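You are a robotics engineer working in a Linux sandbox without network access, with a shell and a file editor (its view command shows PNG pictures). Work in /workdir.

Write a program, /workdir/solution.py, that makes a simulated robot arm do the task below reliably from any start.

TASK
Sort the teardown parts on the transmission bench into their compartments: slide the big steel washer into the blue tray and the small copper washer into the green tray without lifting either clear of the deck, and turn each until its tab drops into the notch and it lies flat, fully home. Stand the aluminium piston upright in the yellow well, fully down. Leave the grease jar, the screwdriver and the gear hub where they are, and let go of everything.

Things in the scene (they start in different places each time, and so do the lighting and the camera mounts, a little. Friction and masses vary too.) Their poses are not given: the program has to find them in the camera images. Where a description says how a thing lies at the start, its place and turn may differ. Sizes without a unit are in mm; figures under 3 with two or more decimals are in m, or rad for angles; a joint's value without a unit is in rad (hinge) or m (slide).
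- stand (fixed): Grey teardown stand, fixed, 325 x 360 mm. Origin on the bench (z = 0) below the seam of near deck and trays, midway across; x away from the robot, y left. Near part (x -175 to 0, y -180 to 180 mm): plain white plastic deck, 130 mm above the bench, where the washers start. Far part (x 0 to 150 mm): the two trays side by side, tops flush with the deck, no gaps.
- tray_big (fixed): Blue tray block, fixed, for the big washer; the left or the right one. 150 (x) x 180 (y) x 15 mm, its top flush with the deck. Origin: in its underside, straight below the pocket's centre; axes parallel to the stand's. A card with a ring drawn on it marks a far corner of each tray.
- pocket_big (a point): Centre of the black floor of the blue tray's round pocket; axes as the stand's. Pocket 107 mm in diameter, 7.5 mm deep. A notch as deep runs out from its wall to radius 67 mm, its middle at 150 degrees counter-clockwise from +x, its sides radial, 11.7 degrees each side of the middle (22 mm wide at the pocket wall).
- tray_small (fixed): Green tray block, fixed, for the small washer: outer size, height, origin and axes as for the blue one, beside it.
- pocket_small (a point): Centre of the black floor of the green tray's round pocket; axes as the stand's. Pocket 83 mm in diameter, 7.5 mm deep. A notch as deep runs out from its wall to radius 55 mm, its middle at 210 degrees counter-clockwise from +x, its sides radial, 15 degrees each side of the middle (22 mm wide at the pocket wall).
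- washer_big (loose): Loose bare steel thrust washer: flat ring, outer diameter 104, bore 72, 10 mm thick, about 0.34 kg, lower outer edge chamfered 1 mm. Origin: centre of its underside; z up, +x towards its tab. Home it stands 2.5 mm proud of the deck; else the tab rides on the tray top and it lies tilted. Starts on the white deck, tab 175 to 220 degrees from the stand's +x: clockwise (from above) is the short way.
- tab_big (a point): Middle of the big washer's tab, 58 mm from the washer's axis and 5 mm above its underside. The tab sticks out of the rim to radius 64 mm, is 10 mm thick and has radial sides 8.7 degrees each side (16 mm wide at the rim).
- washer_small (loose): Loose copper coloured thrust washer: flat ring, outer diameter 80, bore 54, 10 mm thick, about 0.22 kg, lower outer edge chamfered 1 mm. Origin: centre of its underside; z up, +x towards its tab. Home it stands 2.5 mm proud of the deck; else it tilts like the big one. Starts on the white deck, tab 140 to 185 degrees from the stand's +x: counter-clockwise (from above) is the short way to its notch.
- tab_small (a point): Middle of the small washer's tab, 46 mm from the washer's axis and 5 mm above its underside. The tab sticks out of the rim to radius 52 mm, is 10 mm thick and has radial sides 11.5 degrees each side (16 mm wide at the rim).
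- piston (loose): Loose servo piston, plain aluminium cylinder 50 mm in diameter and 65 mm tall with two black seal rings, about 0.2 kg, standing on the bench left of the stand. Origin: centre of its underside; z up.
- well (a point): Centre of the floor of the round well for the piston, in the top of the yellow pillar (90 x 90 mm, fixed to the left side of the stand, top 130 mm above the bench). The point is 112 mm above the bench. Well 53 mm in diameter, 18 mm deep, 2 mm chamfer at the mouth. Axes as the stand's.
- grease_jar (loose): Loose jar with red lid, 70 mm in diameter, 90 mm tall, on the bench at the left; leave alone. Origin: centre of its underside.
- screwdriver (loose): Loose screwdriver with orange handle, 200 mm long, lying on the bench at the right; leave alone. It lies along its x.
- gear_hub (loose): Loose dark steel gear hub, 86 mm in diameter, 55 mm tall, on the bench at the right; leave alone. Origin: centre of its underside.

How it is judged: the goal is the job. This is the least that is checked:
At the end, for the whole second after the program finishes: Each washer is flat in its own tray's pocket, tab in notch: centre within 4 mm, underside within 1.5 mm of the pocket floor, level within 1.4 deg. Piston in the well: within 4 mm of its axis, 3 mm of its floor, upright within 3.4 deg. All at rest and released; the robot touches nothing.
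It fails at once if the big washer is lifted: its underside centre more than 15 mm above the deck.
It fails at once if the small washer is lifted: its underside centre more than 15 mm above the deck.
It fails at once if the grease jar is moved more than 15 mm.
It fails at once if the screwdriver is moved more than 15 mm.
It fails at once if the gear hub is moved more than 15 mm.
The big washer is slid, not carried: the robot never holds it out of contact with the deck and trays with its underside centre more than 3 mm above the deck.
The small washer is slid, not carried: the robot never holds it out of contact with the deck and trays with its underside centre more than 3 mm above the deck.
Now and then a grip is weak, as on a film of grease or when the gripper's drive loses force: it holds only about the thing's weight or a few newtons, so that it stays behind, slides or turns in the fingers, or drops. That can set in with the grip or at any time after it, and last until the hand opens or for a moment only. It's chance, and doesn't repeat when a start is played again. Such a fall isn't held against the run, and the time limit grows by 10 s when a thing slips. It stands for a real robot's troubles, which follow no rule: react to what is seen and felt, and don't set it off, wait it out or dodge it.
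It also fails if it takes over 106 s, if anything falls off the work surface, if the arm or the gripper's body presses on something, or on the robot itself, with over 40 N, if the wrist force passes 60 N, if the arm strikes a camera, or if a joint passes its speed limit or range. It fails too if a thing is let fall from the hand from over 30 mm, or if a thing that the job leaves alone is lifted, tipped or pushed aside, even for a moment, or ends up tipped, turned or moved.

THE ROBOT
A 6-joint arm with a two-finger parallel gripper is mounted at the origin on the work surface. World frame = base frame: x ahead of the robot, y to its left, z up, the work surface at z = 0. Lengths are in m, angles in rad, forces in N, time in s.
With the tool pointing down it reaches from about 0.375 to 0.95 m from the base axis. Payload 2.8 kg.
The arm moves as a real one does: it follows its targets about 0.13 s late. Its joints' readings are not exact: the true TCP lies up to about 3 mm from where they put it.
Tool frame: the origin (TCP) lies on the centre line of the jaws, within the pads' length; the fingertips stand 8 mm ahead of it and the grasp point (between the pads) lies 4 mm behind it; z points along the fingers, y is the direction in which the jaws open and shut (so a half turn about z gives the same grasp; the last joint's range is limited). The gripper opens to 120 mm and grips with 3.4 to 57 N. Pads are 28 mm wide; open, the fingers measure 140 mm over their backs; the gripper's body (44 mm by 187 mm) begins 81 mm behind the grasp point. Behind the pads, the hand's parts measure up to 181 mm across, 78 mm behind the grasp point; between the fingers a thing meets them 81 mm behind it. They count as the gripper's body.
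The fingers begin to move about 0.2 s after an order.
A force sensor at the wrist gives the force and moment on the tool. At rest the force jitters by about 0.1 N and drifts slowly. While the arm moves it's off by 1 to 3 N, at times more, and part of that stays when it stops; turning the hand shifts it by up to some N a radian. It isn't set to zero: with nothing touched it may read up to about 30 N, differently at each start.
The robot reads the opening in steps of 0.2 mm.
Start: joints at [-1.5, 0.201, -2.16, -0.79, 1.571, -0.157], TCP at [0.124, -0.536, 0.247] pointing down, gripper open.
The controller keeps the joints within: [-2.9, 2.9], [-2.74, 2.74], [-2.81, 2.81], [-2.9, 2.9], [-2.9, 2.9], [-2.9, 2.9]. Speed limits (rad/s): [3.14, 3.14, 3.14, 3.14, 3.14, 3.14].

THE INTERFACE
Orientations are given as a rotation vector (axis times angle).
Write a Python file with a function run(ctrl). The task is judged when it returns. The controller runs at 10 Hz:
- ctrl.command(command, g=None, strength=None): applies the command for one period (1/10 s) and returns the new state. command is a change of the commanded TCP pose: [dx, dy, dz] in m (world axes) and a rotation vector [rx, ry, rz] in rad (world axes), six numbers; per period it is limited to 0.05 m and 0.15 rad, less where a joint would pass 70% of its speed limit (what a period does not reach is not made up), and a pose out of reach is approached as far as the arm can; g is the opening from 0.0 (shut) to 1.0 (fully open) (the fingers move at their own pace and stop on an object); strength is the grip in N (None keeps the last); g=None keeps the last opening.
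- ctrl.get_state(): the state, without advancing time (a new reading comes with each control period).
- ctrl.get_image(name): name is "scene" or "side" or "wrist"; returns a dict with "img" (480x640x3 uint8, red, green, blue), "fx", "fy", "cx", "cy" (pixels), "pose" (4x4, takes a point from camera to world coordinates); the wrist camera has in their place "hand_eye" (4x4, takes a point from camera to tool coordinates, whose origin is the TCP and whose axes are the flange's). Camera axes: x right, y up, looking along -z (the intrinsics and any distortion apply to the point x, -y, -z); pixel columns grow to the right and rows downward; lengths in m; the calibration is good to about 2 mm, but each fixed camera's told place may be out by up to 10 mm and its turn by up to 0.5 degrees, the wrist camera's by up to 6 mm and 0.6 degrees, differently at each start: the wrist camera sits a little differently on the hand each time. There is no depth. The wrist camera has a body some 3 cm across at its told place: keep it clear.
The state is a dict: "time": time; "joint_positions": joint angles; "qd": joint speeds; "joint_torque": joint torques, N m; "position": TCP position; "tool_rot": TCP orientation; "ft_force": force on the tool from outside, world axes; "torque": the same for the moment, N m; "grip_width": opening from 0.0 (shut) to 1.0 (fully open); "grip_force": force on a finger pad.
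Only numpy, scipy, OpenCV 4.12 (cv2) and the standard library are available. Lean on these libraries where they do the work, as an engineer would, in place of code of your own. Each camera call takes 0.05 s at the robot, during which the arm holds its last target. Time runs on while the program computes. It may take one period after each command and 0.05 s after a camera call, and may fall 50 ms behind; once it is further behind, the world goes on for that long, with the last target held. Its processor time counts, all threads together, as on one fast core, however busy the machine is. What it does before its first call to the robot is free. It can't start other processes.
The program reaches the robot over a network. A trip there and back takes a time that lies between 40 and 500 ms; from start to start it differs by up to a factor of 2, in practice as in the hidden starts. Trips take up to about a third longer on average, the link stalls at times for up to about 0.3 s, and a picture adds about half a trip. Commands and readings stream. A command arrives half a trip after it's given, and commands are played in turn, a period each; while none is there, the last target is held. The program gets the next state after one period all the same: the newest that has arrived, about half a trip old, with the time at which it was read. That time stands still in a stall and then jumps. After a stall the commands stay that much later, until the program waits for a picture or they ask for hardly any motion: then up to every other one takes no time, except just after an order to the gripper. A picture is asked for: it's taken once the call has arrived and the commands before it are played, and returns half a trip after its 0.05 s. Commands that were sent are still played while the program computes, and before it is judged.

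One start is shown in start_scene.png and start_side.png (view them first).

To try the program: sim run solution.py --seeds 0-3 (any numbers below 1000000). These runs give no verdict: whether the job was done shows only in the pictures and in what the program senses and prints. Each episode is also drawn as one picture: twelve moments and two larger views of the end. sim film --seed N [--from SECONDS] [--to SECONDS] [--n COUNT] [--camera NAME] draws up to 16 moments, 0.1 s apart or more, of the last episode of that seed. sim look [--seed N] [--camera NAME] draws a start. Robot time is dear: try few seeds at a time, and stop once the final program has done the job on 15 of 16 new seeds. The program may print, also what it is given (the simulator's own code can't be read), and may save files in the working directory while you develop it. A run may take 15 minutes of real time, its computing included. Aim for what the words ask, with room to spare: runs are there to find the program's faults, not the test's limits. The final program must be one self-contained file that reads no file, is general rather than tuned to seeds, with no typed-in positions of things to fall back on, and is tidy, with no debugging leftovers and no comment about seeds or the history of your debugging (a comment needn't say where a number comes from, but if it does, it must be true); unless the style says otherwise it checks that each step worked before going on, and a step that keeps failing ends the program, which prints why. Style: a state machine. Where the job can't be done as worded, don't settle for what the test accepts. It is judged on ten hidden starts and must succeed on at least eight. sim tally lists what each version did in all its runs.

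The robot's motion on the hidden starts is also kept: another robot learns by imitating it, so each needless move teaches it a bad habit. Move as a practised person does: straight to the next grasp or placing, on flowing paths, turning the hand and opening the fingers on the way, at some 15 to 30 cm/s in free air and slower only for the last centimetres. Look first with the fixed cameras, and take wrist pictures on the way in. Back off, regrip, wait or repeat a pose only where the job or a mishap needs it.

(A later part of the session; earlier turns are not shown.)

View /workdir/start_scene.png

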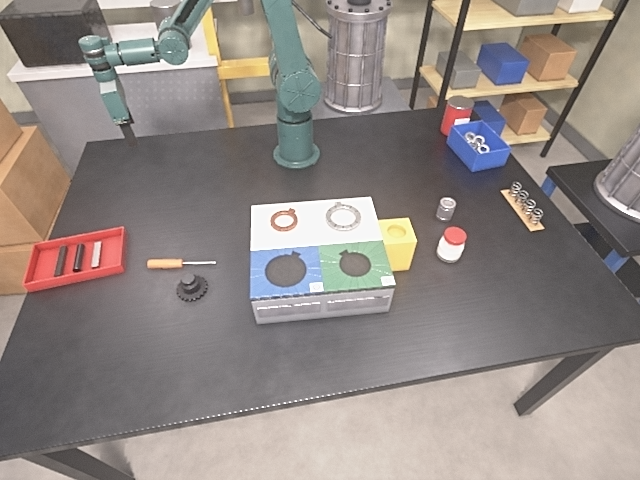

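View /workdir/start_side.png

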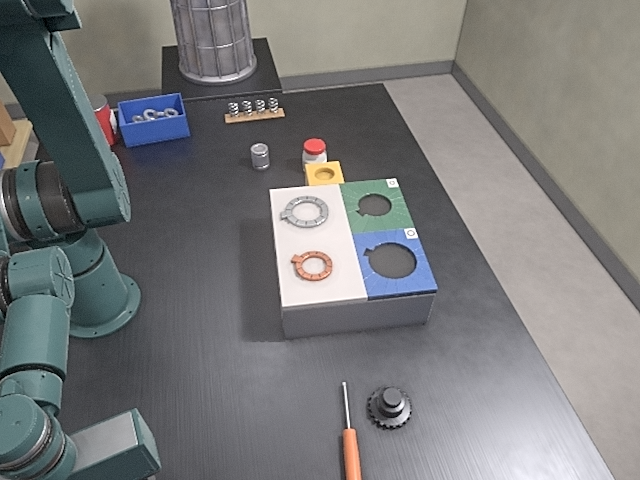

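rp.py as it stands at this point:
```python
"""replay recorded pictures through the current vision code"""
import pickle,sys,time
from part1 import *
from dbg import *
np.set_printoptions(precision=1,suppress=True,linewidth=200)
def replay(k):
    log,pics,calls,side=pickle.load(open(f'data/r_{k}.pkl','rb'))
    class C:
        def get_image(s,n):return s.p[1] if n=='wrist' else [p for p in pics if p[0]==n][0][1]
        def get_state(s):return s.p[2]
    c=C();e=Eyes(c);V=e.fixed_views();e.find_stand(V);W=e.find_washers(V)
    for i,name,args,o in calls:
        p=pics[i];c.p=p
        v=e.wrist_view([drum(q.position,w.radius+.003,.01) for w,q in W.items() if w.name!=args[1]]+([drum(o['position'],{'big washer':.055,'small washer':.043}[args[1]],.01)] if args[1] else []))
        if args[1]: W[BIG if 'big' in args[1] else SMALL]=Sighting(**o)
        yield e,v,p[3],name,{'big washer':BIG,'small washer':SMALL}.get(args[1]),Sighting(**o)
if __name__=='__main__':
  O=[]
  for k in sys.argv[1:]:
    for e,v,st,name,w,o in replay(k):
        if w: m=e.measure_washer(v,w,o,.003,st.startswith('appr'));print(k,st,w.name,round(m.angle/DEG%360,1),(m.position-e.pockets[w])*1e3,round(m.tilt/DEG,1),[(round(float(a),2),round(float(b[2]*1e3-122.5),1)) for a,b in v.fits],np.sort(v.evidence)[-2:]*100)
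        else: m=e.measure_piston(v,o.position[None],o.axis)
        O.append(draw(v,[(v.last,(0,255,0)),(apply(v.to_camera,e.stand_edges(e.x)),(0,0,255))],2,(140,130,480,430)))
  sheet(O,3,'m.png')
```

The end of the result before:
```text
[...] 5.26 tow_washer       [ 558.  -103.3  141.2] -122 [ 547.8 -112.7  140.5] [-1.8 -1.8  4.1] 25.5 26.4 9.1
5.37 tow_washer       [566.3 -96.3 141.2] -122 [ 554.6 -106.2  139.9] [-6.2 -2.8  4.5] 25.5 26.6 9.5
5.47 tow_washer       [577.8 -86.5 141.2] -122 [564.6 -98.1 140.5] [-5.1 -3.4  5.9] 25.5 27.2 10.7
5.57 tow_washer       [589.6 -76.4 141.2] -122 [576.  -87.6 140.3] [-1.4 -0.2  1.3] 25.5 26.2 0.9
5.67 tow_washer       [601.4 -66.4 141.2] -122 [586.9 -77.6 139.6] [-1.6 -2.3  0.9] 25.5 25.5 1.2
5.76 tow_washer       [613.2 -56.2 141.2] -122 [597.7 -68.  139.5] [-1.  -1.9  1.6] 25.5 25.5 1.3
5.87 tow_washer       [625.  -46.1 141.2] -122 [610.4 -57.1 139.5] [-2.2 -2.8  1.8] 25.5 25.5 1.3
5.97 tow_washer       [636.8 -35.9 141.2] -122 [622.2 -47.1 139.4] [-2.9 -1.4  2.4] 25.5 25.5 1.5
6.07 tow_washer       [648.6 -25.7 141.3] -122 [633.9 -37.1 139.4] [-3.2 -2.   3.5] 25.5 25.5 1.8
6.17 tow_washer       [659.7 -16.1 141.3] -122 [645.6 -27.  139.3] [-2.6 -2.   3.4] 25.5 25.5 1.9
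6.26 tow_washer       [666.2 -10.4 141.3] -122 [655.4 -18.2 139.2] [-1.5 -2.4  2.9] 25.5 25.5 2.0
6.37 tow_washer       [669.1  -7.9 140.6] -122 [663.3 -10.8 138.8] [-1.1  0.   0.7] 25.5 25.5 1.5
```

```bash
cd /workdir; cat > t5.py <<'E'
import pickle,sys,numpy as np
np.set_printoptions(precision=1,suppress=True,linewidth=200)
for k in sys.argv[1:]:
  L=pickle.load(open(f'data/r_{k}.pkl','rb'))[0];print(k);prev=''
  for n,t,g,s in L:
    if n=='insert_piston' and prev!=n: f0=s['ft_force'];m0=s['torque'];print('--')
    prev=n
    if n in('insert_piston','release_piston') and s['position'][2]<.173:
        F=s['ft_force']-f0;M=s['torque']-m0
        print(f"{s['time']:.2f}",t[:3]*1e3,s['position']*1e3,F,M*1e3,[((np.array([-M[1],M[0]])+h*F[:2])/F[2]*1e3) for h in(-.038,)] if F[2]>3 else '')
E
python3 t5.py 72441 37 89601 74810; python3 rp.py 37 72441 >/dev/null; python3 -c "
import cv2;m=cv2.imread('m.png');cv2.imwrite('m.png',cv2.resize(m[1200:],None,fx=.7,fy=.7,interpolation=cv2.INTER_AREA))"
```

View /workdir/m.png

```text
72441
--
26.23 [592.3  86.8 168.2] [593.1  85.6 171.1] [-0.2 -0.1  0.5] [ 8.3 10.3  0.3] 
26.32 [592.3  86.8 166.3] [593.2  85.6 169.7] [-2.3 -0.1  4.6] [-49.7 548.3 -59. ] [array([-99. ,  -9.7])]
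26.43 [592.3  86.8 164.4] [594.3  86.2 169.3] [-7.2 -0.3 13.4] [-228.4 1622.8 -110.5] [array([-100.8,  -16.2])]
26.53 [592.3  86.8 162.5] [594.4  87.3 168.2] [-12.8   1.7  20.5] [ 127.1 2752.2  -68.1] [array([-110.5,    3.1])]
26.62 [594.3  86.2 169.3] [594.3  88.2 166.8] [-15.5   2.8  23.1] [ 416.4 3294.4  -20. ] [array([-117.1,   13.4])]
26.73 [594.3  86.2 169.3] [593.9  88.8 164.4] [-14.2   3.9  21.5] [ 700.  2932.4   11.9] [array([-111.3,   25.6])]
26.82 [594.3  86.2 169.3] [593.7  88.8 163.7] [-4.   4.4 10.5] [853.3 862.6 112.8] [array([-67.6,  65.2])]
26.92 [594.3  86.2 169.3] [593.1  88.5 164. ] [2.6 3.4 3.5] [ 777.2 -667.4   78.1] [array([161. , 184.4])]
26.92 [594.1  86.3 172.5] [593.1  88.5 164. ] [2.6 3.4 3.5] [ 777.2 -667.4   78.1] [array([161. , 184.4])]
27.12 [593.6  86.4 182. ] [591.8  88.3 166.1] [ 2.   3.3 -1.6] [ 635.7 -492.3  -10.4] 
27.22 [592.8  86.6 196.3] [593.   86.2 169.5] [ 0.3 -0.6  0.6] [-62.7 -38.   17.1] 
27.32 [592.3  86.8 205.8] [592.   86.  171.8] [ 0.5 -0.4 -1.2] [-93.   20.2   6.3] 
--
29.38 [593.   81.9 165.1] [594.   82.1 172.7] [ 0.3 -0.2  0.2] [-242.7  -91.7  -12.4] 
29.48 [593.   81.9 162.6] [593.7  82.2 170.6] [0.4 0.2 0.3] [-247.6 -100.8  -23.2] 
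29.58 [593.1  81.9 159.3] [593.6  82.3 168.5] [-2.2  0.7  4.1] [-136.4  394.1   -3.8] [array([-76.5, -40.3])]
29.68 [593.1  81.9 155.9] [594.8  82.5 168.2] [-4.5  0.9 10.7] [  68.9 1031.7   40.7] [array([-80.3,   3.3])]
29.78 [593.1  81.9 153.4] [596.2  82.9 167.7] [-4.   2.  13.6] [297.4 909.7  61.1] [array([-55.8,  16.2])]
29.88 [593.1  81.9 153.4] [597.2  83.5 166.7] [-10.4   1.5  24.4] [ 668.9 2357.8  253.4] [array([-80.4,  25. ])]
29.98 [593.1  81.9 153.4] [599.4  83.3 166.3] [-11.6   0.7  31.7] [ 707.  2750.   328.8] [array([-72.8,  21.5])]
30.08 [593.1  81.9 153.4] [600.2  82.5 164.2] [-14.5  -2.5  35.8] [ 347.  3276.2  483.2] [array([-76.1,  12.3])]
30.15 [593.1  81.9 153.4] [600.3  82.1 162.7] [-14.6  -4.   36.6] [ 128.2 3209.9  529.2] [array([-72.6,   7.7])]
30.15 [593.1  81.9 153.4] [600.3  82.1 162.7] [-14.6  -4.   36.6] [ 128.2 3209.9  529.2] [array([-72.6,   7.7])]
30.38 [593.1  81.9 153.4] [600.3  82.  162.2] [-18.   -4.3  39.5] [ 106.8 4022.3  590. ] [array([-84.4,   6.8])]
30.48 [593.1  81.9 156.5] [600.3  82.  162.2] [-17.9  -4.3  39.9] [ 101.1 4016.9  592.3] [array([-83.6,   6.6])]
30.58 [593.   81.9 165.8] [600.3  82.  162.3] [-18.1  -4.4  39.7] [ 100.7 4016.2  598.4] [array([-83.9,   6.8])]
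30.68 [593.   81.9 181.2] [600.3  82.  162.3] [-14.2  -4.1  35.6] [  44.6 3101.9  458.5] [array([-72. ,   5.6])]
30.78 [593.   81.9 196.6] [596.2  82.7 162.5] [3.8 2.3 5.6] [ 225.5 -931.9 -112. ] [array([140.1,  24.7])]
30.88 [592.9  81.9 205.9] [588.8  82.1 167.5] [-2.1 -1.4 -0.9] [-400.4  105.6   15.4] 
--
32.42 [593.2  84.8 163.2] [594.8  83.9 168.3] [-0.2 -0.   0.2] [ 8.2  1.8 -2.8] 
32.52 [593.2  84.9 161.2] [594.4  84.4 165.3] [-0.1 -0.  -0. ] [1.1 8.9 8.6] 
32.62 [593.2  84.9 159.3] [594.2  84.8 162.8] [ 0.  -0.6  0.4] [-15.6   6.8  -3.5] 
32.73 [593.2  84.9 157.3] [593.9  84.9 160.3] [ 0.2 -0.1  0.9] [6.1 3.2 5.6] 
32.82 [593.2  84.9 155.3] [593.7  85.  158.3] [-0.1 -0.2  0.7] [11.7  1.9 11.6] 
32.92 [593.2  84.9 152.9] [593.6  85.  156.2] [-0.2 -0.2  0.3] [-0.9  7.6 -5.3] 
33.02 [593.3  84.9 149.5] [593.7  85.  153.8] [-0.   0.1  0.3] [10.9  4.1  6.7] 
33.12 [593.3  84.9 146.1] [593.7  85.  151.1] [0.3 0.3 0.7] [16.3 -7.2  5.3] 
33.22 [593.3  84.9 143.5] [593.5  85.  147.6] [0.7 0.2 0.5] [  2.  -14.4  -6.4] 
33.32 [593.3  84.9 143.5] [594.1  84.9 145.5] [-1.9 -0.6  6.7] [193.4 689.1 103.2] [array([-92.4,  32.6])]
33.42 [593.3  84.9 143.5] [595.   84.8 145.2] [-5.6 -1.8 14.2] [ 139.4 1839.   278.2] [array([-115. ,   14.7])]
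33.52 [593.3  84.9 143.5] [595.   84.8 145.2] [-5.7 -1.5 13.3] [  90.4 1807.4  287.9] [array([-119.9,   11.1])]
33.62 [593.3  84.9 143.5] [595.   84.8 145.2] [-6.1 -1.3 13.4] [  99.5 1870.2  283.8] [array([-122. ,   11.1])]
33.72 [593.3  84.9 143.5] [594.6  85.1 144.1] [0.4 0.2 1.7] [71.9  2.8 -0.6] 
33.82 [593.5  84.3 146.8] [594.1  85.1 143.5] [ 0.3 -0.   2.3] [67.6 35.7 -4.7] 
33.91 [594.   82.8 156.7] [594.1  85.1 143.4] [ 0.2 -0.3  2.2] [58.4 24.3 -2.5] 
34.02 [595.   80.2 173.1] [590.3  85.2 145. ] [-0.8 -0.2  1.6] [41.5 25.3 -1.9] 
34.12 [595.9  77.6 189.5] [589.8  85.3 157.2] [-0.1  0.1  1.7] [69.3 23.  -0.4] 
37
--
25.50 [590.  149.6 169.5] [590.6 149.9 172.2] [-0.4 -0.2  0.3] [ -6.5 -19.7  21.4] 
25.61 [590.  149.6 167.6] [590.6 149.9 169.6] [ 0.  -0.2  0.1] [-12.6  -1.8  18.1] 
25.70 [590.  149.6 165.7] [590.5 149.9 167.8] [-0.2 -0.2  0.3] [10.  -7.3 20.1] 
25.81 [590.  149.6 163.8] [590.5 149.9 165.9] [0.2 0.  0. ] [-2.1 -1.2  8.4] 
25.90 [590.  149.6 161.9] [590.4 149.9 164. ] [ 0.4 -0.5 -0.1] [-2.1  0.1 10.7] 
26.01 [590.  149.6 159.9] [590.3 149.9 161.9] [ 0.3 -0.  -0. ] [ -9.3 -13.2   0.3] 
26.11 [590.  149.6 157.5] [590.3 149.9 159.9] [ 0.1 -0.5  0.1] [ 8.6 -5.2 17.2] 
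26.20 [590.  149.6 154.2] [590.4 149.9 157.7] [ 0.1 -0.3 -0. ] [-11.  -13.8  10.4] 
26.31 [590.  149.6 150.9] [590.3 149.9 154.3] [-0.3 -0.5 -0.3] [-9.  -7.7  3.9] 
26.40 [590.  149.6 148.4] [590.2 149.9 151.3] [ 0.   0.2 -0.2] [ 31.2 -31.9  -3.9] 
26.51 [590.  149.6 148.4] [590.1 150.  148.5] [ 0.5  0.3 -0.3] [  89.6 -101.4    8. ] 
26.61 [590.  149.6 148.4] [590.4 149.9 148.3] [-0.5 -0.2  1.7] [ 31.  140.1  15.5] 
26.71 [590.  149.6 148.4] [590.4 149.9 148.3] [-1.  -0.3  1.7] [ 10.  182.4  14.2] 
26.81 [590.  149.6 148.4] [590.8 149.9 148.7] [-0.3 -0.6  2.3] [ -7.6 -23.4   5. ] 
26.91 [590.  149.6 151.8] [590.7 149.9 148.5] [-0.1 -0.5  2.1] [-4.2  1.2 18.2] 
27.00 [590.  149.6 161.8] [590.3 149.8 148.6] [0.2 0.1 1. ] [ 10.2 -75.9  10.9] 
27.11 [589.9 149.6 178.4] [586.9 149.5 154.8] [0.3 0.3 0.3] [  6.9 -35.4  10.2] 
27.21 [589.9 149.7 195.1] [586.2 149.5 169.4] [ 1.  -0.1  0.6] [  5.4 -11.3   0.7] 
89601
--
26.47 [497.1 278.5 169.5] [497.6 278.8 172.8] [-0.2  0.2 -0.5] [ 7.1  4.3 -7.3] 
26.57 [497.1 278.5 167.6] [497.6 278.8 170.5] [ 0.   0.  -0.4] [  3.2 -12.2  -3.2] 
26.66 [497.1 278.5 165.7] [497.6 278.8 168.6] [ 0.1 -0.2  0.2] [-18.2   9.6 -11.5] 
26.77 [497.1 278.5 163.8] [497.5 278.7 166.3] [-0.1 -0.3  0.5] [-9.1 10.8 -7.3] 
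26.87 [497.1 278.5 161.9] [497.4 278.7 164.3] [-0.1 -0.3  0.2] [-1.4  1.   1.6] 
26.97 [497.1 278.5 159.4] [497.4 278.7 162.3] [-0.3 -0.1 -0. ] [-4.2  9.9 -0.4] 
27.07 [497.1 278.5 156.1] [497.5 278.7 160. ] [-0.1 -0.1  0.4] [-3.4  2.5 -9.9] 
27.17 [497.1 278.5 152.8] [497.5 278.7 157.1] [-0.  -0.2  0.2] [-12.1  -2.1 -12.3] 
27.26 [497.1 278.5 150.3] [497.4 278.7 154. ] [-0.3 -0.3  0. ] [  5.8 -12.4  -5. ] 
27.37 [497.1 278.5 150.3] [497.3 278.7 151. ] [-0.9 -0.1  3.4] [-40.9 169.8 -11.5] [array([-40. , -11.4])]
27.46 [497.1 278.5 150.3] [498.  278.9 151. ] [-3.6 -1.3  8. ] [-361.2  952.9  -20.5] [array([-101.5,  -38.8])]
27.57 [497.1 278.5 150.3] [498.2 279.  151. ] [-3.6 -1.2  7.6] [-384.3  924.9  -21.3] [array([-103.5,  -44.2])]
27.67 [497.1 278.5 150.3] [498.2 279.  151. ] [-3.5 -1.3  7.9] [-412.1  943.2  -18.8] [array([-102.9,  -45.8])]
27.77 [497.1 278.5 150.3] [497.8 278.7 150.3] [-0.6 -0.2  1.1] [-24.1  29.8 -10.8] 
27.87 [497.1 278.5 153.7] [497.9 278.8 150.4] [-0.3 -0.1  1.3] [ -7.7   4.6 -12.3] 
27.97 [497.1 278.5 163.7] [497.7 278.8 150.3] [0.4 0.4 1.3] [ 38.  -41.6 -24.8] 
28.07 [497.  278.5 180.3] [494.5 277.7 154.2] [0.3 0.2 0.2] [57.8  8.3  0.5] 
28.16 [497.  278.5 197. ] [493.  277.1 165.7] [-0.5  0.8  0.6] [28.7 23.8 -9.5] 
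74810
--
29.02 [579.3 162.6 168. ] [579.9 162.9 171.9] [0.4 0.4 0.1] [-10.6 -14.1  -5.1] 
29.11 [579.3 162.6 166.1] [579.9 162.9 170.1] [0.4 0.6 0.3] [ -2.5 -10.5 -23.7] 
29.21 [579.3 162.6 164.2] [579.8 162.9 168.2] [-0.4  0.5 -0.1] [  3.6   1.  -12.7] 
29.32 [579.3 162.6 162.3] [579.7 162.9 166. ] [-0.2  0.6  0.5] [-13.9  -5.   -9.3] 
29.41 [579.3 162.6 159.8] [579.7 162.9 164.2] [0.3 0.3 0.7] [ -2.1 -12.9   9.1] 
29.50 [579.3 162.6 156.5] [579.7 162.8 162.4] [-0.   0.5  0.1] [-11.5 -12.7  -7.8] 
29.61 [579.3 162.5 153.2] [579.7 162.9 159.8] [0.2 0.7 0.2] [ -7.5 -17.5   6.5] 
29.68 [579.3 162.5 150.7] [579.7 162.9 157.5] [0.4 0.6 0.1] [ -9.8 -23.5 -13.5] 
29.82 [579.3 162.5 150.7] [579.5 162.8 153. ] [ 0.3  0.7 -0.1] [ 8.5 -3.9 -8.6] 
29.92 [579.3 162.5 150.7] [579.5 162.9 150.9] [-0.6  0.3  3.1] [ -2.6 224.5   3.5] [array([-65.7,  -4.1])]
30.02 [579.3 162.5 150.7] [580.  162.9 150.9] [-1.6  0.2  4.4] [-93.4 467.2 -33.9] [array([-92.5, -23. ])]
30.12 [579.3 162.5 150.7] [580.  162.9 150.9] [-1.4  0.3  4.5] [-97.6 467.5 -20.3] [array([-93.3, -24.7])]
30.21 [579.3 162.5 150.7] [580.  162.9 150.9] [-2.1  0.1  5.1] [-127.8  581.3  -34.2] [array([-99.1, -25.8])]
30.32 [579.3 162.5 154.1] [579.8 162.8 150.4] [-0.1 -0.2  1.8] [-28.5   1.2 -11.1] 
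30.41 [579.3 162.6 164.1] [580.  162.9 150.5] [0.  0.1 1.7] [-18.9 -15.8 -13.4] 
30.51 [579.3 162.6 180.7] [579.4 162.8 150.5] [0.6 0.6 0.8] [ 20.2 -51.4   4.9] 
30.62 [579.3 162.6 197.4] [576.2 162.4 157. ] [ 0.2 -0.2  0.9] [ 14.2 -23.2 -10. ] 
30.72 [579.3 162.7 207.4] [575.3 162.3 171.4] [0.  0.7 2.3] [15.3  8.  -7.2]
```

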